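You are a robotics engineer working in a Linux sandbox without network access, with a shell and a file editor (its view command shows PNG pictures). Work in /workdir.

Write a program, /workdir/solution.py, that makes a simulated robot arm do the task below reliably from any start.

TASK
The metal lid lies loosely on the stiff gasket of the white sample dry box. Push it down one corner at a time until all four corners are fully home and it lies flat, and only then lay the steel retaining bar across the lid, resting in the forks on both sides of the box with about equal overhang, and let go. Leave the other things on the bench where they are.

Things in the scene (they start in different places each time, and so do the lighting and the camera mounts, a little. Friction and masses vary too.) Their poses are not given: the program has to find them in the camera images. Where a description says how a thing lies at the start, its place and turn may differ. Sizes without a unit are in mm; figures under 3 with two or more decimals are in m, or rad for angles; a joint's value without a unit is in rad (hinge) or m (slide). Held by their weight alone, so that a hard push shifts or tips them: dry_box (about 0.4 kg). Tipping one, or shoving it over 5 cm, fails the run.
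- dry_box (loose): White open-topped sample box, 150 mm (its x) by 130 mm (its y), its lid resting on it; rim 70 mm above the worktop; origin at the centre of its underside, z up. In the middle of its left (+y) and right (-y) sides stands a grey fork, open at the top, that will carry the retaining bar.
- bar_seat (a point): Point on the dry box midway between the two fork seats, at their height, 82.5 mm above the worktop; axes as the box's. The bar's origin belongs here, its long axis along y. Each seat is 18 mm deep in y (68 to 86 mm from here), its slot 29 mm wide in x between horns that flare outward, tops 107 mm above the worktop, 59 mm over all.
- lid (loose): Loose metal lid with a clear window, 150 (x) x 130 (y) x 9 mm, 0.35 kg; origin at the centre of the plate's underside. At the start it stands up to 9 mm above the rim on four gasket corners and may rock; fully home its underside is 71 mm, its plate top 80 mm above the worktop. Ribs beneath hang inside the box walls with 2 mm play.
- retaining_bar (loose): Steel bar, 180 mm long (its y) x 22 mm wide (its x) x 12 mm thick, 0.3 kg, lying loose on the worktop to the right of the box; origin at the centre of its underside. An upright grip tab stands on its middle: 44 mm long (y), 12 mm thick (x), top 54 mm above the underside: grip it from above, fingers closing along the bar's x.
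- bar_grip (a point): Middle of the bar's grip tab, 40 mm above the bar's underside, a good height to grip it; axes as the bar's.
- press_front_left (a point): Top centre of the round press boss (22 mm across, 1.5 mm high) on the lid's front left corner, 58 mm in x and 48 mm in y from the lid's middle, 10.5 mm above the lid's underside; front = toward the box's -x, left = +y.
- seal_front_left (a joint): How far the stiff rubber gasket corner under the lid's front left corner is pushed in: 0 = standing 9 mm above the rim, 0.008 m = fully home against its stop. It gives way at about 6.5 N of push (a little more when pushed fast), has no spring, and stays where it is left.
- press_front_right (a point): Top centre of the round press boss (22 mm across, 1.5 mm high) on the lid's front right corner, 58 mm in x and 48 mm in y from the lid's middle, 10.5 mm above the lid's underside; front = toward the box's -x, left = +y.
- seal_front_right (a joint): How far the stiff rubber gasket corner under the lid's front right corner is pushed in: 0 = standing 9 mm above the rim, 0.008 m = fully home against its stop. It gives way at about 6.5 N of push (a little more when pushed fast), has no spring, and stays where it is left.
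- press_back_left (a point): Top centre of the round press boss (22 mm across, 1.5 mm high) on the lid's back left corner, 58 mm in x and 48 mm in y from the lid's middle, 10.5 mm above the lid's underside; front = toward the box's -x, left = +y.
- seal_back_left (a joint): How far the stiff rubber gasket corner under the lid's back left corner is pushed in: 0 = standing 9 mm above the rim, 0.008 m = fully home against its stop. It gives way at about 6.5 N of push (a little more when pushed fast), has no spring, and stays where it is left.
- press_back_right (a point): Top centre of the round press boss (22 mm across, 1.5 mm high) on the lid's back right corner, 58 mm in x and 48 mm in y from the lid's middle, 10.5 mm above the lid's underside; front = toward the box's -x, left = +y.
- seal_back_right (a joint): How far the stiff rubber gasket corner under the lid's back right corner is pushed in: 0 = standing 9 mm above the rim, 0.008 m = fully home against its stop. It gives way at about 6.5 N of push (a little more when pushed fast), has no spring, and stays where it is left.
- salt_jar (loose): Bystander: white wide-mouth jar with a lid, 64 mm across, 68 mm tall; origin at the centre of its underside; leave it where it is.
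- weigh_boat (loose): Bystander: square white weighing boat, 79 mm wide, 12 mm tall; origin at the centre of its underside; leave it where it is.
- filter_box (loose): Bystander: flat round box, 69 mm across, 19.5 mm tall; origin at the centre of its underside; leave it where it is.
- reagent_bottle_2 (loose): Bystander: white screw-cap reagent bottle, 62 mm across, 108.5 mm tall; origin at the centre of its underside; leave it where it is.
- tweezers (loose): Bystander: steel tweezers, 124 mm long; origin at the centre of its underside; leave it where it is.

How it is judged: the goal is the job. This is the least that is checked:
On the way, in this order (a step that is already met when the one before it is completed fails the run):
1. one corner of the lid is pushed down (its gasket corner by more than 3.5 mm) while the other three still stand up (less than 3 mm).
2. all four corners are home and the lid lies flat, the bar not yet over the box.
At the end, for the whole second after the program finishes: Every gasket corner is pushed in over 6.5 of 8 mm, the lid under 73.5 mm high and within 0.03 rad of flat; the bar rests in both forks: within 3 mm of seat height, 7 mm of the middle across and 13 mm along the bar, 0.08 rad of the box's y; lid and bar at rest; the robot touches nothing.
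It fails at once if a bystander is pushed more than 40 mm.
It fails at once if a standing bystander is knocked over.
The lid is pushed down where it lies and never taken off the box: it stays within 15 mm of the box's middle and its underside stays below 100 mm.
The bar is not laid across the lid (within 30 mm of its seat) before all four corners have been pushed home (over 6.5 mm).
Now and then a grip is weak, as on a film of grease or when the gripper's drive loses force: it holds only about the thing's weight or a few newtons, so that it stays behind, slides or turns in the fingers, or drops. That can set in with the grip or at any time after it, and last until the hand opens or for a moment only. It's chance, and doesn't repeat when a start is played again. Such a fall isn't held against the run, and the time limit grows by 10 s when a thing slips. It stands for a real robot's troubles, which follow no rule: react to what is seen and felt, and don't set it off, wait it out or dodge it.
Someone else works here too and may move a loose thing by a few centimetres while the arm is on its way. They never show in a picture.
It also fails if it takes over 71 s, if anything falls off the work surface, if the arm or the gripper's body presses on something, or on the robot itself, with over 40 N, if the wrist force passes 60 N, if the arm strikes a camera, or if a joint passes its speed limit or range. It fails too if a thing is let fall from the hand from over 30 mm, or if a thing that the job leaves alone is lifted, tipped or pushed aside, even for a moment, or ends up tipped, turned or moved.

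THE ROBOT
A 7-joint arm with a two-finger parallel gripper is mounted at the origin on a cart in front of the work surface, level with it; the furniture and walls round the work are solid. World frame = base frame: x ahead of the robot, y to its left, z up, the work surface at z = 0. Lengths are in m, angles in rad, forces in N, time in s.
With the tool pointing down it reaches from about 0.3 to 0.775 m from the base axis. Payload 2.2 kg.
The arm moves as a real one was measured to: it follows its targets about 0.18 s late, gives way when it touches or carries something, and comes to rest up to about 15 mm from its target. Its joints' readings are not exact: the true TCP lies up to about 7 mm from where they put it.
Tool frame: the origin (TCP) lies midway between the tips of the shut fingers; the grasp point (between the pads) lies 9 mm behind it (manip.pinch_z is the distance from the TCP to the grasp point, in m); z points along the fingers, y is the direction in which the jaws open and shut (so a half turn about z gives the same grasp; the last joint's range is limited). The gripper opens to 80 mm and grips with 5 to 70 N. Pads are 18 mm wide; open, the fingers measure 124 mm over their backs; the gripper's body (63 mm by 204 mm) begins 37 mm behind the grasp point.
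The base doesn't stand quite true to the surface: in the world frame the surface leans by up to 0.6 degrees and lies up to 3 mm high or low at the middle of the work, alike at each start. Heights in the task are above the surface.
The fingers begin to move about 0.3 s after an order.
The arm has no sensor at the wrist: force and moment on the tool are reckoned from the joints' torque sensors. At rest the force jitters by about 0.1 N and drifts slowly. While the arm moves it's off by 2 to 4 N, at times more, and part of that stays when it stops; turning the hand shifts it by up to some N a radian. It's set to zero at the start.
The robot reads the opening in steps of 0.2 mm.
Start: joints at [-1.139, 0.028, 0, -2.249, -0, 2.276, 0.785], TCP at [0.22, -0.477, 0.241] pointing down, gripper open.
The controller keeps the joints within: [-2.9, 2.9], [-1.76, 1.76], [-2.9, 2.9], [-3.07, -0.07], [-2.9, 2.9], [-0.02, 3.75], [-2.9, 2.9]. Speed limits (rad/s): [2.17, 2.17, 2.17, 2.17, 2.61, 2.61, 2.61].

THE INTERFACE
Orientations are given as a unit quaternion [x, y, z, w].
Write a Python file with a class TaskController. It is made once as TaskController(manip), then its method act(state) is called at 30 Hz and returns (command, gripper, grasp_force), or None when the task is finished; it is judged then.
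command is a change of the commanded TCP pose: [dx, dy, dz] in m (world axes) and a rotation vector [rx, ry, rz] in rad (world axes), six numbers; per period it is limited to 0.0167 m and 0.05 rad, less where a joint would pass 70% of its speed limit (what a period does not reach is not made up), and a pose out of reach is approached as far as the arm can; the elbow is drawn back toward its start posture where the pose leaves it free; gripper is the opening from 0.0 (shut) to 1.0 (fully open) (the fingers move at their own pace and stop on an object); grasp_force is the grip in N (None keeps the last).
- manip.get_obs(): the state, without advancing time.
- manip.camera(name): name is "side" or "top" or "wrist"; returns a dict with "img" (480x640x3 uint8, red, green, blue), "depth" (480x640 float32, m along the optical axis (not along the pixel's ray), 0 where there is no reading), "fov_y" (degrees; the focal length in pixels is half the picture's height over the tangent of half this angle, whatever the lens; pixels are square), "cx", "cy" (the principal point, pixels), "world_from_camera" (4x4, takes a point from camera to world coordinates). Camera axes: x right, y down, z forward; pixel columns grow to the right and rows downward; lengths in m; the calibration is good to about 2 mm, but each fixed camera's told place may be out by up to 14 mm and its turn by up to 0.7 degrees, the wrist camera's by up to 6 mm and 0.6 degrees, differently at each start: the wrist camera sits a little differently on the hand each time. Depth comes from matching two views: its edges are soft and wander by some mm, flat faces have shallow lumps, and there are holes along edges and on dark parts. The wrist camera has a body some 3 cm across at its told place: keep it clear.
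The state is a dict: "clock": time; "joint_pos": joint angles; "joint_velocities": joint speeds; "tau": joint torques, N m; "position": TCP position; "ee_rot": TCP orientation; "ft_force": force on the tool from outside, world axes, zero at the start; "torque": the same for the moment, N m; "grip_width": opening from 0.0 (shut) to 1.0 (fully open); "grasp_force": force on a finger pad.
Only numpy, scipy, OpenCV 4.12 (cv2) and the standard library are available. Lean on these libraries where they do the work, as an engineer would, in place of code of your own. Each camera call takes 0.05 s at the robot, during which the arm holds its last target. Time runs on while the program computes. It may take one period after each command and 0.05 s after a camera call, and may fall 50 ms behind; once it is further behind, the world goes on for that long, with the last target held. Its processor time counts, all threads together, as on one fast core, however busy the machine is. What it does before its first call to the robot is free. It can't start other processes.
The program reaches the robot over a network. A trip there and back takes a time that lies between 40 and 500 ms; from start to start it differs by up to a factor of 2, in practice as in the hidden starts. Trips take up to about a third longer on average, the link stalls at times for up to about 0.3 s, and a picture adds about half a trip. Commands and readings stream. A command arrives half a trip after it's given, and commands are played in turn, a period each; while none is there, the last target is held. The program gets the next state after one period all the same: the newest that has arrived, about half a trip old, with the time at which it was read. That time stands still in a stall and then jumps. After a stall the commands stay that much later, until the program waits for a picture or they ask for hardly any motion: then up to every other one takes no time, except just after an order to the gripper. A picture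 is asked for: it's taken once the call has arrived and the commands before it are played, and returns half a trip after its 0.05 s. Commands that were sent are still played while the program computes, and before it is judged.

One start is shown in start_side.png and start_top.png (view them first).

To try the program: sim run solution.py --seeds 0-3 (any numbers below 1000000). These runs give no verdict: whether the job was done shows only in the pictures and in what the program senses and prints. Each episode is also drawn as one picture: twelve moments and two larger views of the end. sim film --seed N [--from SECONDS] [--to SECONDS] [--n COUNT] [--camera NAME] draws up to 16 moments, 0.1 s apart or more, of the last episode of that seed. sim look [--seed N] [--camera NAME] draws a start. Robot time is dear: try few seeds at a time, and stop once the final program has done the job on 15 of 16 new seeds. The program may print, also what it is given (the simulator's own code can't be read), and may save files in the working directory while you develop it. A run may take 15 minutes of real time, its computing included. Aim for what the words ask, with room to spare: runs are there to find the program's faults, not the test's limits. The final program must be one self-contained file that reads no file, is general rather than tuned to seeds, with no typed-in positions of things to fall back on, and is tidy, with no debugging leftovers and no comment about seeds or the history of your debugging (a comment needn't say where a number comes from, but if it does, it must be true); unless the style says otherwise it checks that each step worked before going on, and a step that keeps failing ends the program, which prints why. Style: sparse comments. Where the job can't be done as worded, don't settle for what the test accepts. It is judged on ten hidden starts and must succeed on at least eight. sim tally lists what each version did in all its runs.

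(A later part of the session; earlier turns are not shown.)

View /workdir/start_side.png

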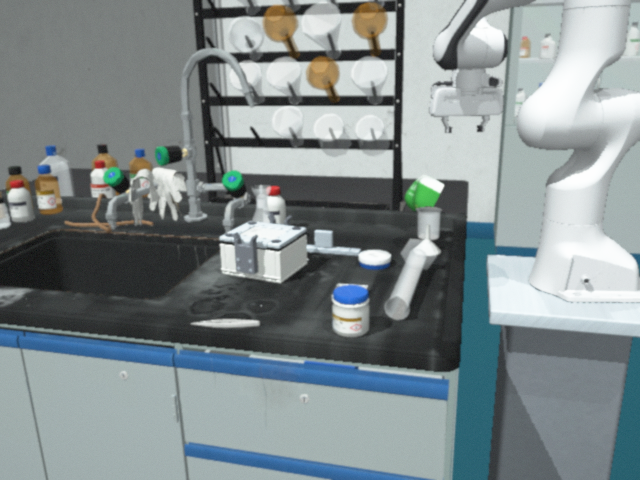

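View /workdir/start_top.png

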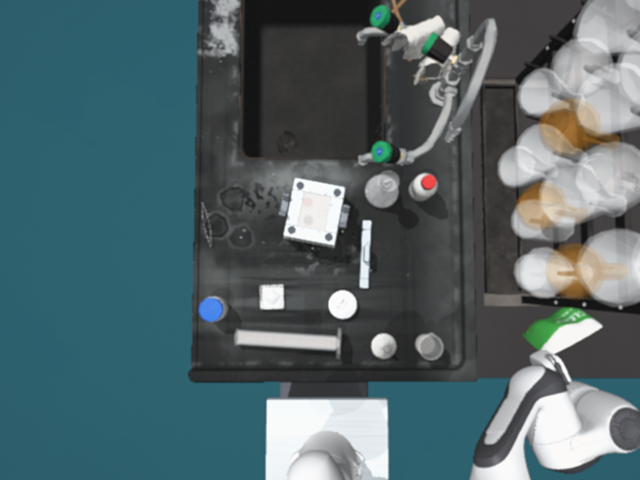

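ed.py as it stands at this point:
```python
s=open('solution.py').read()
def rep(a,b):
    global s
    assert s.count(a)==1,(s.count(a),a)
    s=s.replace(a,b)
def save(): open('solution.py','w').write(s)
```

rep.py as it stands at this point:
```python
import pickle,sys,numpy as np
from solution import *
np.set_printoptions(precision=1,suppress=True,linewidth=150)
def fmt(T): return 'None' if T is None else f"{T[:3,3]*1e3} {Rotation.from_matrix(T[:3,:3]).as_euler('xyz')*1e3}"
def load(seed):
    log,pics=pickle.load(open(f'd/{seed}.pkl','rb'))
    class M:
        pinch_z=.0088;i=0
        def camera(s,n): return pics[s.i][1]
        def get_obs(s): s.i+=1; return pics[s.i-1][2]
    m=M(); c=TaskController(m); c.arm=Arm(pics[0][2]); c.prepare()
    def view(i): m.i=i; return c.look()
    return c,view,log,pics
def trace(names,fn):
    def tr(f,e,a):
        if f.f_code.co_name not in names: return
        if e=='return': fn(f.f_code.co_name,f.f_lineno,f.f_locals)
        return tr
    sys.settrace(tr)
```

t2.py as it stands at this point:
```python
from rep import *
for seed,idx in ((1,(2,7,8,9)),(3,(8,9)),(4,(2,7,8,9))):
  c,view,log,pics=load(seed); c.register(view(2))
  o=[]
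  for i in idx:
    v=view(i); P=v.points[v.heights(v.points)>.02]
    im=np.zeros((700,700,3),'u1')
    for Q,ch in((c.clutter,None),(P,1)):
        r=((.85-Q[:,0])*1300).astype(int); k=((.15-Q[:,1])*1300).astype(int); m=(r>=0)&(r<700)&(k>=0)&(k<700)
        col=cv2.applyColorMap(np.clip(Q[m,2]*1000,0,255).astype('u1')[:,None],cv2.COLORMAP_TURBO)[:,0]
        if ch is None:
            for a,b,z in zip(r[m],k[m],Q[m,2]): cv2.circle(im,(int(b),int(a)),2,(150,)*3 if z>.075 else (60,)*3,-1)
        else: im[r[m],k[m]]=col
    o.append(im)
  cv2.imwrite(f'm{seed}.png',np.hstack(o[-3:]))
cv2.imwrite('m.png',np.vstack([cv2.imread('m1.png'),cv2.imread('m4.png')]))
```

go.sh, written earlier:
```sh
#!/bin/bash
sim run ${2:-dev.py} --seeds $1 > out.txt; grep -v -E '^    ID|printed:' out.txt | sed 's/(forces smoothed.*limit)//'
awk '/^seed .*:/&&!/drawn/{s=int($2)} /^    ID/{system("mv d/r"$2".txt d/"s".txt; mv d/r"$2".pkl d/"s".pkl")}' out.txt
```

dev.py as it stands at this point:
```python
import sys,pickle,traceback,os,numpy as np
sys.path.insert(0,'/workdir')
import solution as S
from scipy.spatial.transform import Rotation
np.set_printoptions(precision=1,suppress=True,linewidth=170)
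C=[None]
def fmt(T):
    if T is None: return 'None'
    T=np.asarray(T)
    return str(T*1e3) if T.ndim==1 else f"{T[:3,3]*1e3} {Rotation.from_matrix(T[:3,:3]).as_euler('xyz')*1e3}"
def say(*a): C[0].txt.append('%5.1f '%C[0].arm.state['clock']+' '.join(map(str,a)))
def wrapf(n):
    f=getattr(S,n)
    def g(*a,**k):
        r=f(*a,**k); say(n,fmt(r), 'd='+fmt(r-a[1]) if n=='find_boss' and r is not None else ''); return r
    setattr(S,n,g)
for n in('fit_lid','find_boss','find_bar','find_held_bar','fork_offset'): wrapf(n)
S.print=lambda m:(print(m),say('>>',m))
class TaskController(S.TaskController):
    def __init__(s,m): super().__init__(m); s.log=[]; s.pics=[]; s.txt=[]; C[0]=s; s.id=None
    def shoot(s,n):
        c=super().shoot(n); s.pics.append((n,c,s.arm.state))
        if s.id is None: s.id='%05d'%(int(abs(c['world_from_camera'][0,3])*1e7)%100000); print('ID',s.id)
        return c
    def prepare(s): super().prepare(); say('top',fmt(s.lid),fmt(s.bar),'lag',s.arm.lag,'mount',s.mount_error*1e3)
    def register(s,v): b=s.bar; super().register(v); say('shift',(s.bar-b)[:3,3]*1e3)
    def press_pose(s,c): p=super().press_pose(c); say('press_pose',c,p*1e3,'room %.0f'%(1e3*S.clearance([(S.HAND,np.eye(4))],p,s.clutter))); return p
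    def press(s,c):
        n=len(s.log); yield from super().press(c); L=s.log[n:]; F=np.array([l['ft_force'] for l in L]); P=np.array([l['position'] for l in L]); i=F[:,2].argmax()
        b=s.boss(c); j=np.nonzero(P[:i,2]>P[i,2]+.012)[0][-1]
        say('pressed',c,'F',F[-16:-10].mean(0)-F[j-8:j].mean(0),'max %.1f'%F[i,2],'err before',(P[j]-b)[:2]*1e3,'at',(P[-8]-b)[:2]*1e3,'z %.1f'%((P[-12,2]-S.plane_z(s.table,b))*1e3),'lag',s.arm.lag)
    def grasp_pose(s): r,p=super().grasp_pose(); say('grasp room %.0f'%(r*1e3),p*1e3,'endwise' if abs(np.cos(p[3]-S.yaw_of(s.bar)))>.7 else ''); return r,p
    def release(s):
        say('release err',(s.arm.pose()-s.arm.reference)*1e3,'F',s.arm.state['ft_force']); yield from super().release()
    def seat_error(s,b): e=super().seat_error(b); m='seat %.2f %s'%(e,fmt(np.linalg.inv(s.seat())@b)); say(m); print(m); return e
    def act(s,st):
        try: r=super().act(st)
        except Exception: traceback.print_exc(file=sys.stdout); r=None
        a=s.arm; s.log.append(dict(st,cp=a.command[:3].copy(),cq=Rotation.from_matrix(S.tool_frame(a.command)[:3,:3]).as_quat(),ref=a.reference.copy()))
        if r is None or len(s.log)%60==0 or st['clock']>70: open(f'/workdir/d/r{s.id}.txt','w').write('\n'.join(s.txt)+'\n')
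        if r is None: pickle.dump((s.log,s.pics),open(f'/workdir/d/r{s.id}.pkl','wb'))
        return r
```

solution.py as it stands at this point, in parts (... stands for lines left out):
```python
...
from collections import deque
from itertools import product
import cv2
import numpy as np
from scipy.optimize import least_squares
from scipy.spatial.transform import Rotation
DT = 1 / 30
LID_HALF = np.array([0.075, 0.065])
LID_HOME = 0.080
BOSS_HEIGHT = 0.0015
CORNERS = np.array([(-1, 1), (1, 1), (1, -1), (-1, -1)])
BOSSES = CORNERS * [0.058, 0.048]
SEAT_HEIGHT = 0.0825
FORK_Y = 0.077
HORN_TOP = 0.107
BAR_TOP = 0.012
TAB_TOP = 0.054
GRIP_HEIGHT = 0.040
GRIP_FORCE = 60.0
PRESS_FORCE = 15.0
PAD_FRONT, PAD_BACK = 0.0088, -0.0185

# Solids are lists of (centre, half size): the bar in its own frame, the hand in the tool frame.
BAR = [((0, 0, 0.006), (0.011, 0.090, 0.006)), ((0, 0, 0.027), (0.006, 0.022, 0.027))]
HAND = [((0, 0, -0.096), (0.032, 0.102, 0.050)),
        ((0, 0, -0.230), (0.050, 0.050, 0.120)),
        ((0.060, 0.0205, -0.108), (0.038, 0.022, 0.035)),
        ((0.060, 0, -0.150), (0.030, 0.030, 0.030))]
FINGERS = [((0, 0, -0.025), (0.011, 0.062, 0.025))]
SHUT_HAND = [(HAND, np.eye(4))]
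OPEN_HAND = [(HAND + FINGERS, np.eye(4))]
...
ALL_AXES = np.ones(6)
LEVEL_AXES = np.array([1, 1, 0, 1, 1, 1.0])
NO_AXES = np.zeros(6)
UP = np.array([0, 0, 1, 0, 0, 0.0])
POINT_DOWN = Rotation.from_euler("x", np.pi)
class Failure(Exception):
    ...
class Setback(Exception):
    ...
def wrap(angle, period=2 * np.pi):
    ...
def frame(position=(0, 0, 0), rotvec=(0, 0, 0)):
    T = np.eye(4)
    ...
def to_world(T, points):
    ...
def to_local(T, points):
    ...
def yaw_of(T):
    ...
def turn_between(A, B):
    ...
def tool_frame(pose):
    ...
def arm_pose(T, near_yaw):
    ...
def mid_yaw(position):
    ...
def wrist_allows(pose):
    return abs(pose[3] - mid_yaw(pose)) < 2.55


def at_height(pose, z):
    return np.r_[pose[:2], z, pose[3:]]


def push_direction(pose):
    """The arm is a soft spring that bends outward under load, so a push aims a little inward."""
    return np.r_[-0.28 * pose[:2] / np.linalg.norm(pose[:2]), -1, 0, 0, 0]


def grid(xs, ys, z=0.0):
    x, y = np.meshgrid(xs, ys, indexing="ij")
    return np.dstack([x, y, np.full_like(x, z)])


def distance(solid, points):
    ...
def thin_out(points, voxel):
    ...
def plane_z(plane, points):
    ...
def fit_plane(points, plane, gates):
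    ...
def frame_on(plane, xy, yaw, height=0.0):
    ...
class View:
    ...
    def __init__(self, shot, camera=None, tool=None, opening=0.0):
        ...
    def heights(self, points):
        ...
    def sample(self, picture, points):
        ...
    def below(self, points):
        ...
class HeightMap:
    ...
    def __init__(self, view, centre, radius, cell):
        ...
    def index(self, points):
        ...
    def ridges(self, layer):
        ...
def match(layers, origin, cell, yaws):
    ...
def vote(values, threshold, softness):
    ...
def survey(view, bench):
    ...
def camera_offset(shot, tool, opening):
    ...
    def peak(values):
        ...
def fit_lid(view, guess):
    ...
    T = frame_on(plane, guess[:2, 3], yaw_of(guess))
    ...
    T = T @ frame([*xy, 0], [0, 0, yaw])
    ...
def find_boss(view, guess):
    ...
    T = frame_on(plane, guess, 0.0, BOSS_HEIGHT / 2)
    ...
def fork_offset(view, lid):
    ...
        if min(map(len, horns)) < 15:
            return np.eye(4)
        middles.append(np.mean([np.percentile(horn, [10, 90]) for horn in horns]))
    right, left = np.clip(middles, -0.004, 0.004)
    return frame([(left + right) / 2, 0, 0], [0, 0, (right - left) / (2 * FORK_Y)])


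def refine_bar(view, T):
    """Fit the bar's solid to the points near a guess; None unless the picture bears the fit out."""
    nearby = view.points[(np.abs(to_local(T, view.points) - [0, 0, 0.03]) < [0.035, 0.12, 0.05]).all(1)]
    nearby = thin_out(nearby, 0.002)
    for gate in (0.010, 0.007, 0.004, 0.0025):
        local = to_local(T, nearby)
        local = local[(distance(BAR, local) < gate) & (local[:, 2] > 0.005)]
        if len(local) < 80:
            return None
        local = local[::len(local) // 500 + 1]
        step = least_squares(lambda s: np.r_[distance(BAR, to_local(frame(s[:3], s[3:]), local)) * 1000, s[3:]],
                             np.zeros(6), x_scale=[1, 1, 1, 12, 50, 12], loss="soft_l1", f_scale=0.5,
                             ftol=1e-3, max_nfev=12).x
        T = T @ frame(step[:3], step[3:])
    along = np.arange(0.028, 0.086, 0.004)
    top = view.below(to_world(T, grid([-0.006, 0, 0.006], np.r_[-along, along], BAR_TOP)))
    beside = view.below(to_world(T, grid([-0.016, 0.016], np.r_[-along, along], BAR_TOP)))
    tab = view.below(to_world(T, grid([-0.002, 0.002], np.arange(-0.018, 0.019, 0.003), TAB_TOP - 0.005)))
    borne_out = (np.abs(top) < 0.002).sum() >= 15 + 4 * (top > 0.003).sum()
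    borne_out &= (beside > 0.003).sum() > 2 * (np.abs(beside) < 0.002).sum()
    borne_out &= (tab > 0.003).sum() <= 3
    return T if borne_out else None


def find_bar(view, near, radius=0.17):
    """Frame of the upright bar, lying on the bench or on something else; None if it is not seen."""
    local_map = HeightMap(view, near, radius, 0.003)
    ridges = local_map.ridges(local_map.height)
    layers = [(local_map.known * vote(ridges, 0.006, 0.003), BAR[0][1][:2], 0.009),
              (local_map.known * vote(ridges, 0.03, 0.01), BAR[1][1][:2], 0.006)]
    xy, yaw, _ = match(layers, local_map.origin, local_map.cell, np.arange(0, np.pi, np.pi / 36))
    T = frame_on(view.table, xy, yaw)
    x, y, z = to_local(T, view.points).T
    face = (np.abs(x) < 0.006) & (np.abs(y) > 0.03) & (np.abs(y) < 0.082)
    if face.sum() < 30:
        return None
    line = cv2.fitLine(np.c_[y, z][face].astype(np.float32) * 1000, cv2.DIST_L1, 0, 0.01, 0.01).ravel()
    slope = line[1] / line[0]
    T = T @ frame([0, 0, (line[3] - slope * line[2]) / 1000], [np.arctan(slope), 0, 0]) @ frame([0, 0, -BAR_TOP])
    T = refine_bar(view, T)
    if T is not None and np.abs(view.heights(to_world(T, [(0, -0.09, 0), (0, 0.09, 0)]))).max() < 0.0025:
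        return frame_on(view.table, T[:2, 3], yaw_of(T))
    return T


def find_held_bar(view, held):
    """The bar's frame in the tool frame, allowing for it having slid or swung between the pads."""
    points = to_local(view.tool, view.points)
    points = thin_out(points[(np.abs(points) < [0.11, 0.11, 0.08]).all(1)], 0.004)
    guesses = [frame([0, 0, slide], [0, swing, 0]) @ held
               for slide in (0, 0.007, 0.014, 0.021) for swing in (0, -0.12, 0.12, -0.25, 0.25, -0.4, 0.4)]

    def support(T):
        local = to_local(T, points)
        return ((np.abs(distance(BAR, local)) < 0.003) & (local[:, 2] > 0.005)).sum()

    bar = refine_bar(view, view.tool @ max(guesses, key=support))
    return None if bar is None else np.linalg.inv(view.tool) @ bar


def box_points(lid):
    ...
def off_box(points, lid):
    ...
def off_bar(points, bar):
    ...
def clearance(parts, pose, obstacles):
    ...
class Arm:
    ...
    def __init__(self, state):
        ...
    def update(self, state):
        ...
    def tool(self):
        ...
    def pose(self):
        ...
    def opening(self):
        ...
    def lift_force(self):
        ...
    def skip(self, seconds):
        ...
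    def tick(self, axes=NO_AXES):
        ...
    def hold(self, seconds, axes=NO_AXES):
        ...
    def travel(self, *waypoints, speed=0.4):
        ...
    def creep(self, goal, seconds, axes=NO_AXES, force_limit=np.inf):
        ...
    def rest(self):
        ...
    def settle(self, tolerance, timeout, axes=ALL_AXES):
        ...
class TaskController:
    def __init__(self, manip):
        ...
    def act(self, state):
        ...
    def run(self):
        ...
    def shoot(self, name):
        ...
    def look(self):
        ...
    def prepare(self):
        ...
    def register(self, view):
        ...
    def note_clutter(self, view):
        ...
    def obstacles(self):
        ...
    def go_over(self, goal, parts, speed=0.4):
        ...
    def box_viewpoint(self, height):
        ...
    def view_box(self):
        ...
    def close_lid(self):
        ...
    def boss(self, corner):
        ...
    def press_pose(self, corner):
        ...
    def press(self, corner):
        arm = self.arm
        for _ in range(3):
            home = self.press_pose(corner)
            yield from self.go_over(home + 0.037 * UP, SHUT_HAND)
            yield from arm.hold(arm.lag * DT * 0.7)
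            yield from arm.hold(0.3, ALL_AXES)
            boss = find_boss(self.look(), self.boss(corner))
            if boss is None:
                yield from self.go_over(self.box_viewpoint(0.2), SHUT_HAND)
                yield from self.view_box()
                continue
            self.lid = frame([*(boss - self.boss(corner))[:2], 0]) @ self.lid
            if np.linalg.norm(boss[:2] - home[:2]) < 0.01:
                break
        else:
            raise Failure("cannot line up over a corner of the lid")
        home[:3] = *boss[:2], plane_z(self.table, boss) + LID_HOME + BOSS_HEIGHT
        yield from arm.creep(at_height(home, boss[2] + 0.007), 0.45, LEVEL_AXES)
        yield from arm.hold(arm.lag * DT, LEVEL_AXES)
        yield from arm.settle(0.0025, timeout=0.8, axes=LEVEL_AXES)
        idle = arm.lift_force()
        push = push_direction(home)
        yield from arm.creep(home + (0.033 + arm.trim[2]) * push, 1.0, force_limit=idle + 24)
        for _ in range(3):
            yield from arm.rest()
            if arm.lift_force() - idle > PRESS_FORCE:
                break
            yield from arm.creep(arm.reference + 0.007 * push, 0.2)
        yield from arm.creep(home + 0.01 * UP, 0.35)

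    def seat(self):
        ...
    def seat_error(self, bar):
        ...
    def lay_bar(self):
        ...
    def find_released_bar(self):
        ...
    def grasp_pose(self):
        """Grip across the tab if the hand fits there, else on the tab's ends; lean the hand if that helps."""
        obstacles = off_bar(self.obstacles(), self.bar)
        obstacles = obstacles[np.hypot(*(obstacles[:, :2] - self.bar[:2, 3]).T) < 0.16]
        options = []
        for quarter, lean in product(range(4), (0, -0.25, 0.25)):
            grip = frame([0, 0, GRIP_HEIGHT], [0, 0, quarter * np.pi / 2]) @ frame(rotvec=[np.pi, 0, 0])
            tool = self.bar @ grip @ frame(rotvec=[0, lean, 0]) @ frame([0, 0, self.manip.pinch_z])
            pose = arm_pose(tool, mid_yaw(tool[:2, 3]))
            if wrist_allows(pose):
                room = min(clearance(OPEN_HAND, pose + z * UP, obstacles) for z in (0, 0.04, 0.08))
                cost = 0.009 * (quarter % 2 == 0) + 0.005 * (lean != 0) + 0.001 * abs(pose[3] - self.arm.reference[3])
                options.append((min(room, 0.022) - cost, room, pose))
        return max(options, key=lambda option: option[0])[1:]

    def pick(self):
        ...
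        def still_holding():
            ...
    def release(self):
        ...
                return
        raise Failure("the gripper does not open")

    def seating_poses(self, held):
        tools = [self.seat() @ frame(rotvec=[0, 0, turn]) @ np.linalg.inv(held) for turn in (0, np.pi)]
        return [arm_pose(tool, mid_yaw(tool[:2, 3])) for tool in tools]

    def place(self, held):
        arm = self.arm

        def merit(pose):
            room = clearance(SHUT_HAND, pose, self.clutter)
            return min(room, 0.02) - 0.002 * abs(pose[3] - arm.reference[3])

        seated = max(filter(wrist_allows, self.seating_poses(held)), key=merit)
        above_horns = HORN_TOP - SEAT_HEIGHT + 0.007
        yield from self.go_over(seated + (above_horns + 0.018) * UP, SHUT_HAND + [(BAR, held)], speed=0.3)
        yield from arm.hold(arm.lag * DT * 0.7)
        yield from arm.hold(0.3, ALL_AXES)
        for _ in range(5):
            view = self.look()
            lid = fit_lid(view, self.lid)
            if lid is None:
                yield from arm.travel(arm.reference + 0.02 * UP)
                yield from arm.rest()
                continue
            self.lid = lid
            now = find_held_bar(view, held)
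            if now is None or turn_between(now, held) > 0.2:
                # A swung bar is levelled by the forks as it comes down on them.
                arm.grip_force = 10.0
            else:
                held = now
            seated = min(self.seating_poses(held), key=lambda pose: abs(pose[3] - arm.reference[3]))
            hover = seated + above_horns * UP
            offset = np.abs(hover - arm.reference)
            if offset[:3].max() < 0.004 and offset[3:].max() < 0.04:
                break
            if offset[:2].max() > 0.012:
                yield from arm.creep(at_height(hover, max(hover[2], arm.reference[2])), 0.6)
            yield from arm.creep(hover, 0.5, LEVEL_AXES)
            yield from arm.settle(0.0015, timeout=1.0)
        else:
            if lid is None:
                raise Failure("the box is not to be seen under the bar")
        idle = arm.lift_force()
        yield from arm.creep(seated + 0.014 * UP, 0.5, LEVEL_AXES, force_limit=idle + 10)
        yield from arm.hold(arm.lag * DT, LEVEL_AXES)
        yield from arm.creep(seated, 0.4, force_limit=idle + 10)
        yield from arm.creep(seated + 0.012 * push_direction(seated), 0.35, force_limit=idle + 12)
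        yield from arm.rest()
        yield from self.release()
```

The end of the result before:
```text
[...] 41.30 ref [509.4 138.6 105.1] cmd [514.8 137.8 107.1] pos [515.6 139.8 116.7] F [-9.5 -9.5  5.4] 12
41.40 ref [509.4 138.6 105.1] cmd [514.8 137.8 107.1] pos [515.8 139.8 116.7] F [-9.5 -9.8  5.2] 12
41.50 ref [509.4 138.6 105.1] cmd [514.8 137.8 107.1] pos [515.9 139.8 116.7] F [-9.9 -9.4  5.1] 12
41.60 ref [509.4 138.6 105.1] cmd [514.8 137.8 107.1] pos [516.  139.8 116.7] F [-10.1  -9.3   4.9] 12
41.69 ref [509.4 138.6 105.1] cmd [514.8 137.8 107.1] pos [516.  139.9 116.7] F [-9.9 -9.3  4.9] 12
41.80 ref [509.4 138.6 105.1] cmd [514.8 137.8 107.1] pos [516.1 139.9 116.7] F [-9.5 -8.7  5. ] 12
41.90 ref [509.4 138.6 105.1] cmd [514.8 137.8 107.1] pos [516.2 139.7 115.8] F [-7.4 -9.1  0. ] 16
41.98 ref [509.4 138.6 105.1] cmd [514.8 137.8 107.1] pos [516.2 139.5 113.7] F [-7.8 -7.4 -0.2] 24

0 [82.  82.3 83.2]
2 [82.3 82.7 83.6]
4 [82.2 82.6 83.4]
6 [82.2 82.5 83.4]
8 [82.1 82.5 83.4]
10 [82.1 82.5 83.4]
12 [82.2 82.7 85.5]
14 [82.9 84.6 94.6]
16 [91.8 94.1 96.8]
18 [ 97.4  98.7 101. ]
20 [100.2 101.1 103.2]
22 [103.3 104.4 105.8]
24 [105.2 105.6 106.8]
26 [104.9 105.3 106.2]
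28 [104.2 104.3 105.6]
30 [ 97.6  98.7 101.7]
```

```bash
cd /workdir; python3 - <<'E'
import ed
from ed import *
ed.s=ed.s[:ed.s.index("    def place(self, held):")]+'''    def place(self, held):
        arm = self.arm

        def merit(pose):
            return min(clearance(SHUT_HAND, pose, self.clutter), 0.02) - 0.002 * abs(pose[3] - arm.reference[3])

        seated = max(filter(wrist_allows, self.seating_poses(held)), key=merit)
        yield from self.go_over(seated + (OVER_HORNS + 0.018) * UP, SHUT_HAND + [(BAR, held)], speed=0.3)
        yield from arm.hold(arm.lag * DT * 0.7)
        yield from arm.hold(0.3, ALL_AXES)
        for tries_left in (2, 1, 0):
            seated, held = yield from self.line_up(held)
            if (yield from self.lower_into_forks(seated)) or not tries_left:
                break
            print(f"At {arm.state['clock']:.1f} s: the bar caught on a fork.")
            yield from arm.creep(seated + OVER_HORNS * UP, 0.7)
            yield from arm.rest()
        yield from self.release()

    def line_up(self, held):
        """Hold the bar just above the horns; returns the pose that seats it and its frame in the hand."""
        arm = self.arm
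        for _ in range(6):
            view = self.look()
            lid = fit_lid(view, self.lid)
            if lid is None:
                yield from arm.travel(arm.reference + 0.02 * UP)
                yield from arm.rest()
                continue
            self.lid = lid
            now = find_held_bar(view, held)
            if now is None or turn_between(now, held) > 0.2:
                # In a light grip, a swung bar is levelled by the forks as it comes down on them.
                arm.grip_force = 10.0
            else:
                held = now
            seated = min(self.seating_poses(held), key=lambda pose: abs(pose[3] - arm.reference[3]))
            hover = seated + OVER_HORNS * UP
            offset = np.abs(hover - arm.reference)
            if offset[:2].max() < 0.004 and offset[2] < 0.01 and offset[3:].max() < 0.06:
                return seated, held
            if offset[:2].max() > 0.012:
                yield from arm.creep(at_height(hover, max(hover[2], arm.reference[2])), 0.6)
            yield from arm.creep(hover, 0.5, LEVEL_AXES)
            yield from arm.settle(0.0015, timeout=1.0)
        raise Failure("cannot line the bar up over the forks")

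    def lower_into_forks(self, seated):
        """Returns whether the bar went all the way down."""
        arm = self.arm
        limit = arm.lift_force() + 12
        if (yield from arm.creep(seated + 0.018 * UP, 0.6, LEVEL_AXES, limit)):
            yield from arm.hold(arm.lag * DT, LEVEL_AXES)
            yield from arm.settle(0.0012, timeout=1.0, axes=LEVEL_AXES)
            yield from arm.creep(seated - 0.009 * UP, 1.3, LEVEL_AXES, limit)
        yield from arm.hold(arm.lag * DT)
        for _ in range(25):
            if arm.pose()[2] < seated[2] + 0.002:
                return True
            yield arm.tick(LEVEL_AXES)
        return False
'''
rep("BAR_TOP = 0.012\n","OVER_HORNS = HORN_TOP - SEAT_HEIGHT + 0.008\nBAR_TOP = 0.012\n")
rep("""                cost = 0.009 * (quarter % 2 == 0) + 0.005 * (lean != 0) + 0.001 * abs(pose[3] - self.arm.reference[3])
""","""                turn = np.linalg.norm(pose[3:] - self.arm.reference[3:])
                cost = 0.009 * (quarter % 2 == 0) + 0.005 * (lean != 0) + 0.001 * turn + 0.003 * (turn > 0.15)
""")
rep('''def push_direction(pose):
    """The arm is a soft spring that bends outward under load, so a push aims a little inward."""
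    return np.r_[-0.28 * pose[:2] / np.linalg.norm(pose[:2]), -1, 0, 0, 0]


''','')
rep("""        push = push_direction(home)
""","""        # The arm is a soft spring that also bends outward under load, so aim below and a little inward.
        push = np.r_[-0.28 * home[:2] / np.linalg.norm(home[:2]), -1, 0, 0, 0]
""")
save()
E
cat > drop.py <<'E'
import sys; sys.path.insert(0,'/workdir')
import dev,numpy as np,solution as S
class TaskController(dev.TaskController):
    done=False
    def act(s,st):
        r=super().act(st)
        if r and s.arm.watch and not s.done:
            if not hasattr(s,'p0'): s.p0=st['position'].copy(); s.k=(int(s.id)%5)*.17+.08; s.t=None
            d=s.lid[:2,3]-s.p0[:2]; f=(s.arm.reference[:2]-s.p0[:2])@d/(d@d)
            if s.t is None and f>s.k: s.t=0; print('DROP',s.k,st['clock'])
            if s.t is not None:
                s.t+=1
                if s.t>12: s.done=True
                return r[0],st['grip_width']*0+.3+.45*(st['grip_width']>.45),r[2]
        return r
E
./go.sh 12-17 drop.py; for i in 12 13 14 15 16 17; do echo == $i; tail -n +17 d/$i.txt | grep -E 'room|release|None|>>|find_bar'; done
```

```text
seed 12: stopped at 71.00 s: out of time (71.0 s, 2.27 s of it while the program computed)
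  peaks : {'wrist_N': 22.2, 'joint_speed': 0.49}
    DROP 0.08 39.0667
    At 40.3 s: the bar slipped out of the fingers.
    seat 46.02 [  82.8 -368.2  -86.4] [-13.9  10.9 161. ]
seed 13: ran (14.83 s, 0.35 s of it while the program computed)
  peaks : {'wrist_N': 26.64, 'joint_speed': 0.32}
    Traceback (most recent call last):
      File "/workdir/dev.py", line 37, in act
        try: r=super().act(st)
               ~~~~~~~~~~~^^^^
      File "/workdir/solution.py", line 556, in act
        return next(self.steps, None)
      File "/workdir/solution.py", line 563, in run
        yield from self.close_lid()
      File "/workdir/solution.py", line 673, in close_lid
        yield from self.press(corner)
      File "/workdir/dev.py", line 30, in press
        b=s.boss(c); j=np.nonzero(P[:i,2]>P[i,2]+.012)[0][-1]
                       ~~~~~~~~~~~~~~~~~~~~~~~~~~~~~~~~~~^^^^
    IndexError: index -1 is out of bounds for axis 0 with size 0
seed 14: ran (48.13 s, 1.28 s of it while the program computed)
  peaks : {'wrist_N': 22.39, 'joint_speed': 0.7}
    DROP 0.08 36.0083
    At 37.1 s: the bar slipped out of the fingers.
    Stopped: the bar is not to be found standing upright
seed 15: ran (44.88 s, 1.25 s of it while the program computed)
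  peaks : {'wrist_N': 23.94, 'joint_speed': 0.38}
    DROP 0.25 35.2833
    At 36.5 s: the bar slipped out of the fingers.
    Stopped: the bar is not to be found standing upright
seed 16: ran (15.37 s, 0.42 s of it while the program computed)
  peaks : {'wrist_N': 27.88, 'joint_speed': 0.35}; upsets: ['retaining_bar was moved 20 mm at 7.5 s']
    Traceback (most recent call last):
      File "/workdir/dev.py", line 37, in act
        try: r=super().act(st)
               ~~~~~~~~~~~^^^^
      File "/workdir/solution.py", line 556, in act
        return next(self.steps, None)
      File "/workdir/solution.py", line 563, in run
        yield from self.close_lid()
      File "/workdir/solution.py", line 673, in close_lid
        yield from self.press(corner)
      File "/workdir/dev.py", line 30, in press
        b=s.boss(c); j=np.nonzero(P[:i,2]>P[i,2]+.012)[0][-1]
                       ~~~~~~~~~~~~~~~~~~~~~~~~~~~~~~~~~~^^^^
    IndexError: index -1 is out of bounds for axis 0 with size 0
seed 17: ran (55.5 s, 1.94 s of it while the program computed)
  peaks : {'wrist_N': 23.92, 'joint_speed': 0.61}
    At 34.9 s: the grip did not hold on lifting.
    seat 42.42 [ -99.7 -307.6  -84. ] [  10.5   -5.4 2313.7]
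    DROP 0.25 44.4833
    At 45.6 s: the bar slipped out of the fingers.
    Stopped: the bar is not to be found standing upright
seed 12 drawn, picture: /workdir/pics/film_35_12.png
seed 13 drawn, picture: /workdir/pics/film_35_13.png
seed 14 drawn, picture: /workdir/pics/film_35_14.png
seed 15 drawn, picture: /workdir/pics/film_35_15.png
seed 16 drawn, picture: /workdir/pics/film_35_16.png
seed 17 drawn, picture: /workdir/pics/film_35_17.png
6 run
== 12
 25.7 grasp room -4 [ 636.1 -248.4   31.5 -174.5  -43.4 -246.2] endwise
 29.1 find_bar [ 630.2 -241.7    0.5] [   3.     8.  2965.2] 
 29.1 grasp room 31 [ 630.  -241.6   31.7 2965.2   -4.3   -7.3] endwise
 34.5 find_bar [ 630.5 -242.3   -0.3] [  15.6   12.1 2966.7] 
 34.5 grasp room 31 [ 630.2 -241.7   30.9 2966.6  -17.5   -9.2] endwise
 40.3 >> At 40.3 s: the bar slipped out of the fingers.
 41.1 find_bar None 
 43.8 find_bar None 
 45.9 find_bar [ 623.4 -218.9    0.1] [-16.   -0.8 -19.4] 
 45.9 grasp room 9 [ 623.4 -220.6   31.6 1551.2 -266.     4.4] 
 46.5 find_bar [ 623.3 -218.9    0.1] [-16.2  -0.9 -28.8] 
 46.5 grasp room 9 [ 623.3 -220.5   31.6 1541.8 -266.1    6.8] 
 49.2 find_bar [ 625.2 -210.3    0.3] [ -8.   -6.4 -26.3] 
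 49.2 grasp room 12 [  625.   -212.2    31.7 -1597.9  -258.1     0.5] 
 55.4 find_bar [ 626.  -210.2    0.7] [ -6.8 -16.7 -16.6] 
 55.4 grasp room 14 [  625.5  -212.1    32.2 -1589.5  -257.    -12.1] 
 69.9 release err [-0.2 -0.1  8.7 -1.1  0.6 -5.5] F [-0.8  0.4  0.7]
== 13
== 14
 25.0 grasp room 34 [ 585.2 -230.    31.5    0.    -0.  -250. ] 
 28.6 find_bar [ 572.7 -223.9   -0.1] [  -8.9    4.9 1589.5] 
 28.6 grasp room 39 [ 574.6 -223.7   31.3   19.3    0.  -259. ] 
 31.0 find_bar [ 572.7 -222.    -0. ] [ -10.7    2.4 1591. ] 
 31.0 grasp room 39 [ 574.5 -221.9   31.5   20.6    3.  -260.6] 
 37.1 >> At 37.1 s: the bar slipped out of the fingers.
 38.0 find_bar None 
 42.4 find_bar None 
 44.3 find_bar None 
 46.6 find_bar None 
 46.6 >> Stopped: the bar is not to be found standing upright
== 15
 25.3 grasp room 33 [ 470.  -100.    31.2 -174.5   -0.     0. ] 
 27.9 find_bar [468.7 -92.6   0.8] [  -2.8   -0.  1432. ] 
 27.9 grasp room 33 [ 468.6  -92.6   32.  -138.8   -0.4   -2.8] 
 30.0 find_bar [468.6 -90.4   0.4] [  -2.9   -3.5 1431.7] 
 30.0 grasp room 32 [ 468.5  -90.5   31.6 -139.1    3.1   -3.3] 
 36.5 >> At 36.5 s: the bar slipped out of the fingers.
 37.9 find_bar None 
 39.7 find_bar None 
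 41.5 find_bar None 
 43.4 find_bar None 
 43.4 >> Stopped: the bar is not to be found standing upright
== 16
== 17
 25.5 grasp room 50 [ 448.  -181.    31.2 2268.9    0.    -0. ] endwise
 27.6 find_bar [ 443.7 -170.2   -1.3] [  -4.3   11.2 2250. ] 
 27.6 grasp room 43 [ 443.4 -170.    29.9 2250.    -6.1  -10.4] endwise
 29.9 find_bar [ 443.7 -167.    -0.8] [  -7.7    9.  2261.1] 
 29.9 grasp room 40 [ 443.3 -166.9   30.4 2261.1   -2.   -11.7] endwise
 34.3 release err [ 2.8  0.5  5.1 -3.6  3.8 -5.6] F [ 2.2 -4.9  5.7]
 34.9 >> At 34.9 s: the grip did not hold on lifting.
 36.4 find_bar [ 447.5 -170.8   -1. ] [  -3.7   11.1 2249.3] 
 36.4 grasp room 46 [ 447.2 -170.6   30.2 2249.3   -6.3   -9.8] endwise
 37.0 find_bar [ 447.2 -171.    -1. ] [  -3.8   11.2 2245.4] 
 37.0 grasp room 46 [ 446.8 -170.8   30.2 2245.5   -6.4  -10. ] endwise
 39.2 find_bar [ 447.  -167.2   -0.9] [  -7.9    9.3 2251.6] 
 39.2 grasp room 43 [ 446.6 -167.2   30.3 2251.6   -2.2  -12. ] endwise
 45.6 >> At 45.6 s: the bar slipped out of the fingers.
 46.9 find_bar None 
 50.0 find_bar None 
 51.9 find_bar None 
 53.9 find_bar None 
 53.9 >> Stopped: the bar is not to be found standing upright
mv: cannot stat 'd/r53170.pkl': No such file or directory
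```

```bash
cd /workdir; wc -l solution.py; python3 -c "
import cv2,numpy as np
o=[cv2.imread(f'pics/film_35_{s}.png')[675:] for s in (12,14,15,17)]
cv2.imwrite('m.png',np.vstack(o))"; cat d/12.txt | tail -32; sim film --seed 15 --from 35.4 --to 37.0 --n 16 --camera side
```

View /workdir/m.png

```text
930 solution.py
 13.8 press_pose 2 [ 649.3   99.3   85.  1309.     0.     0. ] room 50
 15.6 find_boss [649.3  99.9  91. ] d=[ 0.   0.6 -1.4]
 18.9 pressed 2 F [-5.4  0.2 15.7] max 21.8 err before [-4.1 -0.7] at [-2.2 -1. ] z 80.6 lag 11
 18.9 press_pose 3 [ 535.5  122.5   82.8 1309.     0.     0. ] room 50
 20.7 find_boss [537.7 122.8  90.2] d=[ 2.2  0.3 -0.8]
 23.9 pressed 3 F [-5.2 -1.  15.6] max 25.4 err before [-3.4 -1. ] at [-1.2 -1. ] z 80.0 lag 11
 25.7 fit_lid [607.1 158.4  82.9] [  -0.3  -11.8 -177.8] 
 25.7 fork_offset [0. 0. 0.] [ 0.   0.  -2.6] 
 25.7 grasp room -4 [ 636.1 -248.4   31.5 -174.5  -43.4 -246.2] endwise
 29.1 find_bar [ 630.2 -241.7    0.5] [   3.     8.  2965.2] 
 29.1 grasp room 31 [ 630.  -241.6   31.7 2965.2   -4.3   -7.3] endwise
 34.5 find_bar [ 630.5 -242.3   -0.3] [  15.6   12.1 2966.7] 
 34.5 grasp room 31 [ 630.2 -241.7   30.9 2966.6  -17.5   -9.2] endwise
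 37.8 find_held_bar [ 2.3  0.3 34.1] [-3139.9    -2.      1.4] 
 40.3 >> At 40.3 s: the bar slipped out of the fingers.
 41.1 find_bar None 
 43.8 find_bar None 
 45.9 find_bar [ 623.4 -218.9    0.1] [-16.   -0.8 -19.4] 
 45.9 seat 46.02 [  82.8 -368.2  -86.4] [-13.9  10.9 161. ]
 45.9 grasp room 9 [ 623.4 -220.6   31.6 1551.2 -266.     4.4] 
 46.5 find_bar [ 623.3 -218.9    0.1] [-16.2  -0.9 -28.8] 
 46.5 grasp room 9 [ 623.3 -220.5   31.6 1541.8 -266.1    6.8] 
 49.2 find_bar [ 625.2 -210.3    0.3] [ -8.   -6.4 -26.3] 
 49.2 grasp room 12 [  625.   -212.2    31.7 -1597.9  -258.1     0.5] 
 55.4 find_bar [ 626.  -210.2    0.7] [ -6.8 -16.7 -16.6] 
 55.4 grasp room 14 [  625.5  -212.1    32.2 -1589.5  -257.    -12.1] 
 59.3 find_held_bar [-10.7   0.6  31.6] [-2900.7   -21.8 -1582.7] 
 65.1 fit_lid [606.3 157.7  82.2] [  -2.   -10.  -175.2] 
 65.1 find_held_bar [-10.9   0.1  31.1] [-2888.8    -4.1 -1580.7] 
 66.1 fit_lid [605.8 157.9  82.4] [  -2.4  -10.  -177.2] 
 66.1 find_held_bar [-10.8   0.2  31.5] [-2894.4    -7.4 -1579.2] 
 69.9 release err [-0.2 -0.1  8.7 -1.1  0.6 -5.5] F [-0.8  0.4  0.7]
picture: /workdir/pics/part_0_15.png
```

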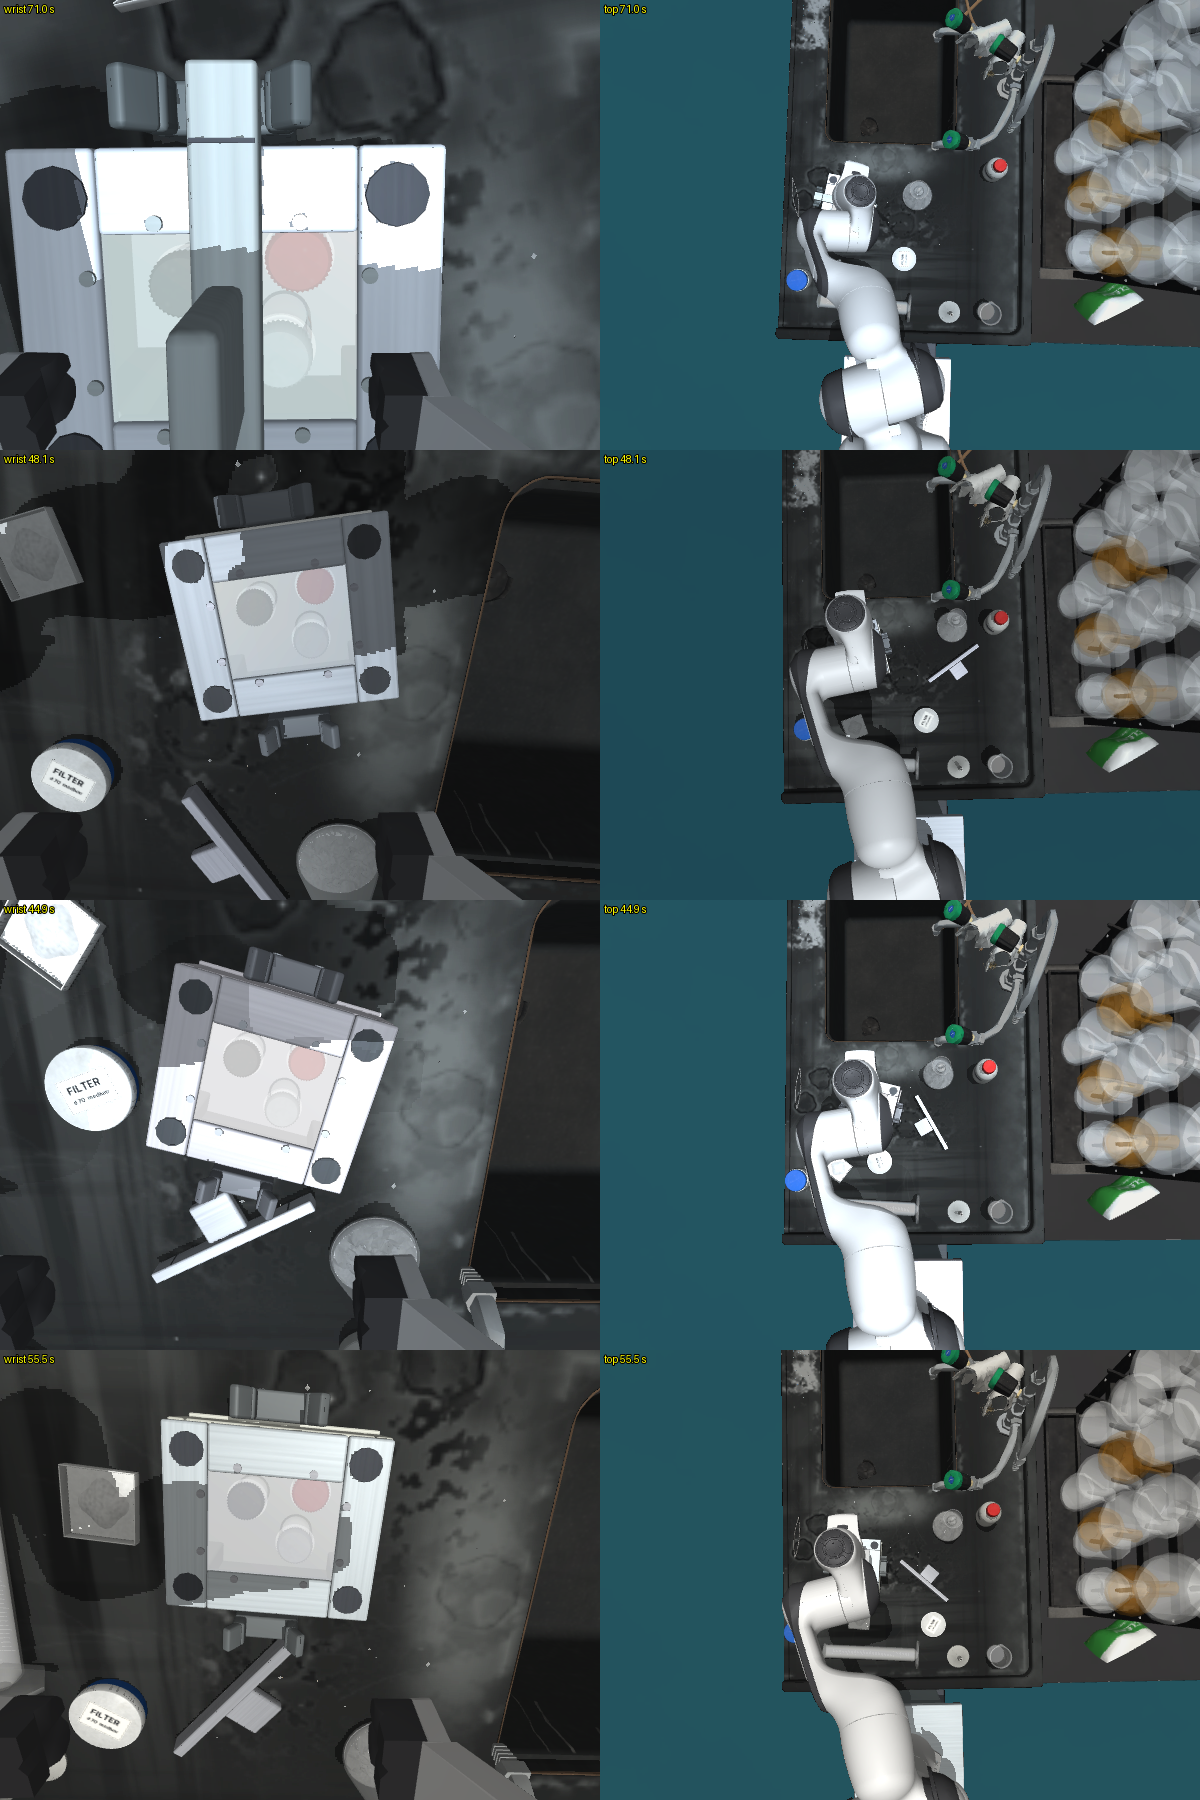

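```bash
cd /workdir; python3 - <<'E'
import ed
from ed import *
def between(a,b,new):
    i=ed.s.index(a); j=ed.s.index(b,i); ed.s=ed.s[:i]+new+ed.s[j:]
between("def refine_bar","def find_held_bar",'''def is_upright(bar):
    return bar[2, 2] > 0.7


def refine_bar(view, T):
    """Fit the bar's solid to the points near a guess; None unless the picture bears the fit out."""
    nearby = view.points[(np.abs(to_local(T, view.points) - [0, 0, 0.03]) < [0.035, 0.12, 0.05]).all(1)]
    nearby = thin_out(nearby[view.heights(nearby) > 0.004], 0.002)

    def points_within(gate):
        local = to_local(T, nearby)
        return local[(distance(BAR, local) < gate) & ((local[:, 2] > 0.005) | (not is_upright(T)))]

    for gate in (0.010, 0.007, 0.004, 0.0025):
        local = points_within(gate)
        if len(local) < 80:
            return None
        local = local[::len(local) // 500 + 1]
        step = least_squares(lambda s: np.r_[distance(BAR, to_local(frame(s[:3], s[3:]), local)) * 1000, s[3:]],
                             np.zeros(6), x_scale=[1, 1, 1, 12, 50, 12], loss="soft_l1", f_scale=0.5,
                             ftol=1e-3, max_nfev=12).x
        T = T @ frame(step[:3], step[3:])
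    on_surface = np.mean(np.abs(distance(BAR, points_within(0.008))) < 0.002)
    spine = view.below(to_world(T, grid([0.0], np.linspace(-0.084, 0.084, 43), BAR_TOP / 2)))
    tab = view.below(to_world(T, grid([0.0], np.linspace(-0.017, 0.017, 12), TAB_TOP - 0.007)))
    seen_through = (spine > 0.002).sum() + (tab > 0.002).sum()
    return T if on_surface > 0.7 and seen_through <= 3 and (spine < 0).sum() >= 15 else None


def find_bar(view, near, radius=0.17):
    """Frame of the bar, upright on anything or on its side on the bench; None if it is not seen."""
    local_map = HeightMap(view, near, radius, 0.003)
    ridges = local_map.ridges(local_map.height)
    strip, tab = (local_map.known * vote(ridges, *step) for step in ((0.006, 0.003), (0.03, 0.01)))
    search = local_map.origin, local_map.cell, np.arange(0, np.pi, np.pi / 36)
    xy, yaw, _ = match([(strip, (0.011, 0.09), 0.009), (tab, (0.006, 0.022), 0.006)], *search)
    bar = fit_upright_bar(view, frame_on(view.table, xy, yaw))
    if bar is not None:
        return bar
    edge = local_map.known * vote(0.007 - np.abs(local_map.height - 0.022), 0, 0.003)
    xy, yaw, _ = match([(edge, (0.006, 0.09), 0.009)], *search)
    for turn in (0, np.pi):
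        bar = refine_bar(view, frame_on(view.table, xy, yaw + turn) @ frame([-0.006, 0, 0.011], [0, np.pi / 2, 0]))
        if bar is not None:
            return bar
    return None


def fit_upright_bar(view, T):
    x, y, z = to_local(T, view.points).T
    face = (np.abs(x) < 0.006) & (np.abs(y) > 0.03) & (np.abs(y) < 0.082)
    if face.sum() < 30:
        return None
    line = cv2.fitLine(np.c_[y, z][face].astype(np.float32) * 1000, cv2.DIST_L1, 0, 0.01, 0.01).ravel()
    slope = line[1] / line[0]
    T = T @ frame([0, 0, (line[3] - slope * line[2]) / 1000], [np.arctan(slope), 0, 0]) @ frame([0, 0, -BAR_TOP])
    T = refine_bar(view, T)
    if T is not None and np.abs(view.heights(to_world(T, [(0, -0.09, 0), (0, 0.09, 0)]))).max() < 0.0025:
        return frame_on(view.table, T[:2, 3], yaw_of(T))
    return T


''')
save()
s=open('dev.py').read()
s=s.replace("j=np.nonzero(P[:i,2]>P[i,2]+.012)[0][-1]","j=np.r_[9,np.nonzero(P[:i,2]>P[i,2]+.012)[0]][-1]")
s=s.replace("""if r is None: pickle""","""if r is None or 70.8<st['clock']<70.85: pickle""")
open('dev.py','w').write(s)
E
cat > t2.py <<'E'
from rep import *
import time
def fn(n,l,L):
    if 'seen_through' in L: print('      ',round(L['on_surface'],2),L['seen_through'],(L['spine']<0).sum())
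for seed in (14,15,17,5,9):
  c,view,log,pics=load(seed); print('==',seed)
  for i in range(8,len(pics)):
    v=view(i); w=pics[i][2]['grip_width']
    trace(('refine_bar',),fn); t=time.process_time()
    if w>.7: b=find_bar(v,v.tool[:2,3],.21); held=held if b is None else np.linalg.inv(v.tool)@b
    else: b=find_held_bar(v,held)
    sys.settrace(None); print(i,'%.1f'%pics[i][2]['clock'],round(w,2),fmt(b),round(time.process_time()-t,2))
log,_=pickle.load(open('d/17.pkl','rb')); print([(round(l['clock'],1),round(l['grasp_force'],1),round(l['grip_width']*80,1)) for l in log[::4] if 31.5<l['clock']<35])
for s in (4,14,17,1,6,9):
  log,_=pickle.load(open(f'd/{s}.pkl','rb')); q=np.array([l['joint_pos'] for l in log]); r=np.array([l['ref'] for l in log]); e=np.array([mid_yaw(x)-x[3] for x in r])
  print(s,q.min(0).round(2).tolist(),q.max(0).round(2).tolist(),round(e.min(),2),round(e.max(),2))
E
OPENBLAS_NUM_THREADS=1 python3 t2.py
```

```text
== 14
       0.99 0 43
8 28.6 1.0 [ 572.9 -224.1   -0.1] [  -8.9    4.9 1588. ] 0.2
       0.99 0 37
9 31.0 1.0 [ 572.7 -222.    -0. ] [ -10.7    2.4 1591.5] 0.22
       0.99 0 31
10 32.6 1.0 [ 572.7 -221.4   -0. ] [ -11.3    1.6 1592.7] 0.23
       0.99 0 21
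11 34.9 0.15 [-10.8  -0.2  33.1] [-2894.2   -13.1 -1564.7] 0.06
       1.0 47 0
12 38.0 0.52 None 0.05
       0.82 31 23
       0.99 0 43
13 42.4 1.0 [ 603.8 -148.1   15.5] [3007.1 1442.1  471.3] 0.24
       0.78 23 27
       0.68 23 32
       0.97 0 32
14 44.3 1.0 [ 599.7 -151.5   10.6] [3050.8 1468.4  490.9] 0.3
15 46.6 1.0 None 0.2
== 15
       0.99 0 43
8 27.9 1.0 [468.7 -92.6   0.8] [  -2.8   -0.  1432. ] 0.17
       0.99 0 43
9 30.0 1.0 [468.5 -90.3   0.4] [  -2.9   -3.5 1432. ] 0.2
       0.99 0 37
10 31.9 1.0 [468.9 -89.9   0.3] [  -3.6   -4.7 1434.9] 0.2
       0.99 0 22
11 34.1 0.15 [ 1.   0.2 32.8] [ 3130.5   -10.7 -1571.1] 0.05
       0.52 19 14
12 37.9 0.85 None 0.36
       0.34 48 4
       0.98 0 43
13 39.7 1.0 [559.7 -88.8  17.2] [ 3130.   1445.7 -1069.2] 0.4
       0.93 21 24
       0.98 0 43
14 41.5 1.0 [559.  -91.3  13.9] [ 3111.8  1434.8 -1097. ] 0.37
       0.99 0 43
15 43.4 1.0 [559.6 -89.3  17.4] [-3126.7  1443.  -1050.2] 0.29
== 17
       0.99 0 43
8 27.6 1.0 [ 443.7 -170.2   -1.3] [  -4.3   11.2 2249.8] 0.16
       0.99 0 43
9 29.9 1.0 [ 443.  -167.5   -0.9] [  -7.7    9.  2259.5] 0.17
       0.99 0 40
10 31.6 1.0 [ 443.5 -166.1   -0.8] [  -8.6    9.2 2261.3] 0.17
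       0.99 0 42
11 33.4 0.54 [ 1.7  0.8 41.8] [-3138.3     0.2     8.6] 0.05
       0.99 0 43
12 36.4 1.0 [ 446.7 -171.9   -1. ] [  -3.7   11.1 2249.8] 0.17
       0.99 0 43
13 37.0 1.0 [ 448.3 -170.1   -1. ] [  -3.8   11.2 2244.4] 0.16
       1.0 0 43
14 39.2 1.0 [ 447.3 -167.2   -0.9] [  -8.     9.3 2248.9] 0.2
       0.99 0 41
15 41.5 1.0 [ 446.8 -166.4   -0.8] [  -8.9    8.6 2251.2] 0.19
       1.0 0 40
16 43.3 0.54 [ 1.3  0.6 31.2] [3137.5   -0.3    1.8] 0.05
       0.36 12 32
17 46.9 1.0 None 0.29
       0.86 18 36
18 50.0 1.0 None 0.28
       0.85 12 43
       0.69 27 26
       0.78 27 27
19 51.9 1.0 None 0.38
20 53.9 1.0 None 0.27
== 5
       0.99 0 42
8 30.7 1.0 [ 554.4 -169.6   -0.3] [   7.6   10.5 2976.7] 0.19
       0.99 0 42
9 32.8 1.0 [ 554.1 -166.3   -0.3] [   4.7   10.9 2981.1] 0.17
       0.99 0 38
10 35.1 1.0 [ 553.9 -165.3   -0.3] [   4.    10.9 2982.4] 0.19
       0.99 0 43
11 38.5 1.0 [ 562.2 -171.8   -0.1] [   8.    10.5 2966.2] 0.2
       0.99 0 43
12 39.2 1.0 [ 561.9 -171.7   -0.1] [   8.1   10.4 2962.2] 0.2
       1.0 0 43
13 42.8 1.0 [ 561.4 -167.8   -0.4] [   6.4   10.5 2975. ] 0.19
       0.99 0 42
14 45.1 1.0 [ 561.  -166.8   -0.4] [   4.6   11.  2974.8] 0.21
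       1.0 0 43
15 46.9 0.54 [-0.6  1.6 32.2] [3130.9   -3.1    4.7] 0.08
       0.99 0 43
16 49.7 0.54 [-0.7  1.4 32.3] [3132.    -8.8    6.4] 0.06
       0.98 0 42
17 50.8 0.54 [-0.7 -0.2 32.5] [3132.4  -11.9    7. ] 0.06
       0.95 0 43
18 54.6 1.0 [595.2  65.9  84.1] [   2.2   18.7 3020.9] 0.25
       0.93 0 43
19 57.6 1.0 [597.6  64.1  84.2] [   4.2   -1.7 3023.9] 0.25
== 9
       0.99 0 43
8 28.0 1.0 [ 492.6 -185.     0.4] [ -9.7 -13.5 137.2] 0.14
       0.99 0 43
9 30.2 1.0 [ 491.5 -182.9    0.2] [ -8.3 -13.3 140.2] 0.17
       0.98 0 42
10 32.1 1.0 [ 491.3 -181.7   -0. ] [ -6.9 -14.7 140.1] 0.16
       0.99 0 42
11 33.9 0.54 [-11.5  -2.6  30.4] [3140.3 -251.     5.6] 0.04
       0.99 0 43
12 37.2 0.54 [-11.5   2.   30.2] [-3135.5  -254.1     4.9] 0.03
       1.0 0 42
13 39.0 0.54 [-11.5  -0.3  30.5] [-3138.1  -247.7     2.9] 0.04
       0.92 0 43
14 42.9 1.0 [613.   10.   84.8] [ -7.7 -18.1 144.6] 0.15
[(31.6, 0.0, 80.0), (31.8, 0.0, 80.0), (31.9, 0.0, 80.0), (32.0, 0.0, 76.6), (32.2, 0.0, 65.2), (32.3, 0.0, 51.2), (32.5, 60.0, 43.2), (32.6, 40.3, 43.4), (32.7, 27.5, 43.4), (32.9, 27.5, 43.4), (33.0, 27.5, 43.4), (33.1, 27.5, 43.4), (33.4, 27.5, 43.4), (33.5, 27.5, 43.4), (33.7, 27.5, 43.4), (33.8, 27.5, 43.4), (33.9, 27.5, 43.4), (34.1, 27.5, 43.4), (34.2, 27.5, 43.4), (34.3, 27.5, 43.4), (34.5, 27.5, 43.4), (34.6, 27.5, 43.4), (34.7, 0.0, 45.6), (34.9, 0.0, 58.4)]
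4 [-1.14, -0.38, -0.35, -2.61, -0.13, 2.18, -1.39] [0.02, 0.81, 0.29, -1.46, 0.1, 2.73, 2.14] -1.42 2.16
14 [-1.14, -0.38, -0.25, -2.61, -0.28, 2.09, -1.22] [0.23, 0.76, 0.35, -1.55, 0.29, 2.96, 2.28] -1.16 2.15
17 [-1.14, -0.39, -0.25, -2.61, -0.1, 2.18, -1.99] [0.29, 0.61, 0.37, -1.83, 0.08, 2.87, 0.79] -2.07 0.78
1 [-1.14, -0.38, -0.19, -2.61, -0.31, 2.19, -1.11] [0.19, 0.77, 0.33, -1.53, 0.06, 2.63, 0.79] -1.13 0.78
6 [-1.14, -0.39, -0.28, -2.61, -0.07, 2.22, -0.55] [0.34, 0.54, 0.37, -2.03, 0.09, 2.78, 0.79] -0.55 0.78
9 [-1.14, -0.39, -0.17, -2.61, -0.08, 2.2, -1.05] [0.07, 0.69, 0.3, -1.68, 0.49, 3.11, 0.79] -1.05 0.78
```

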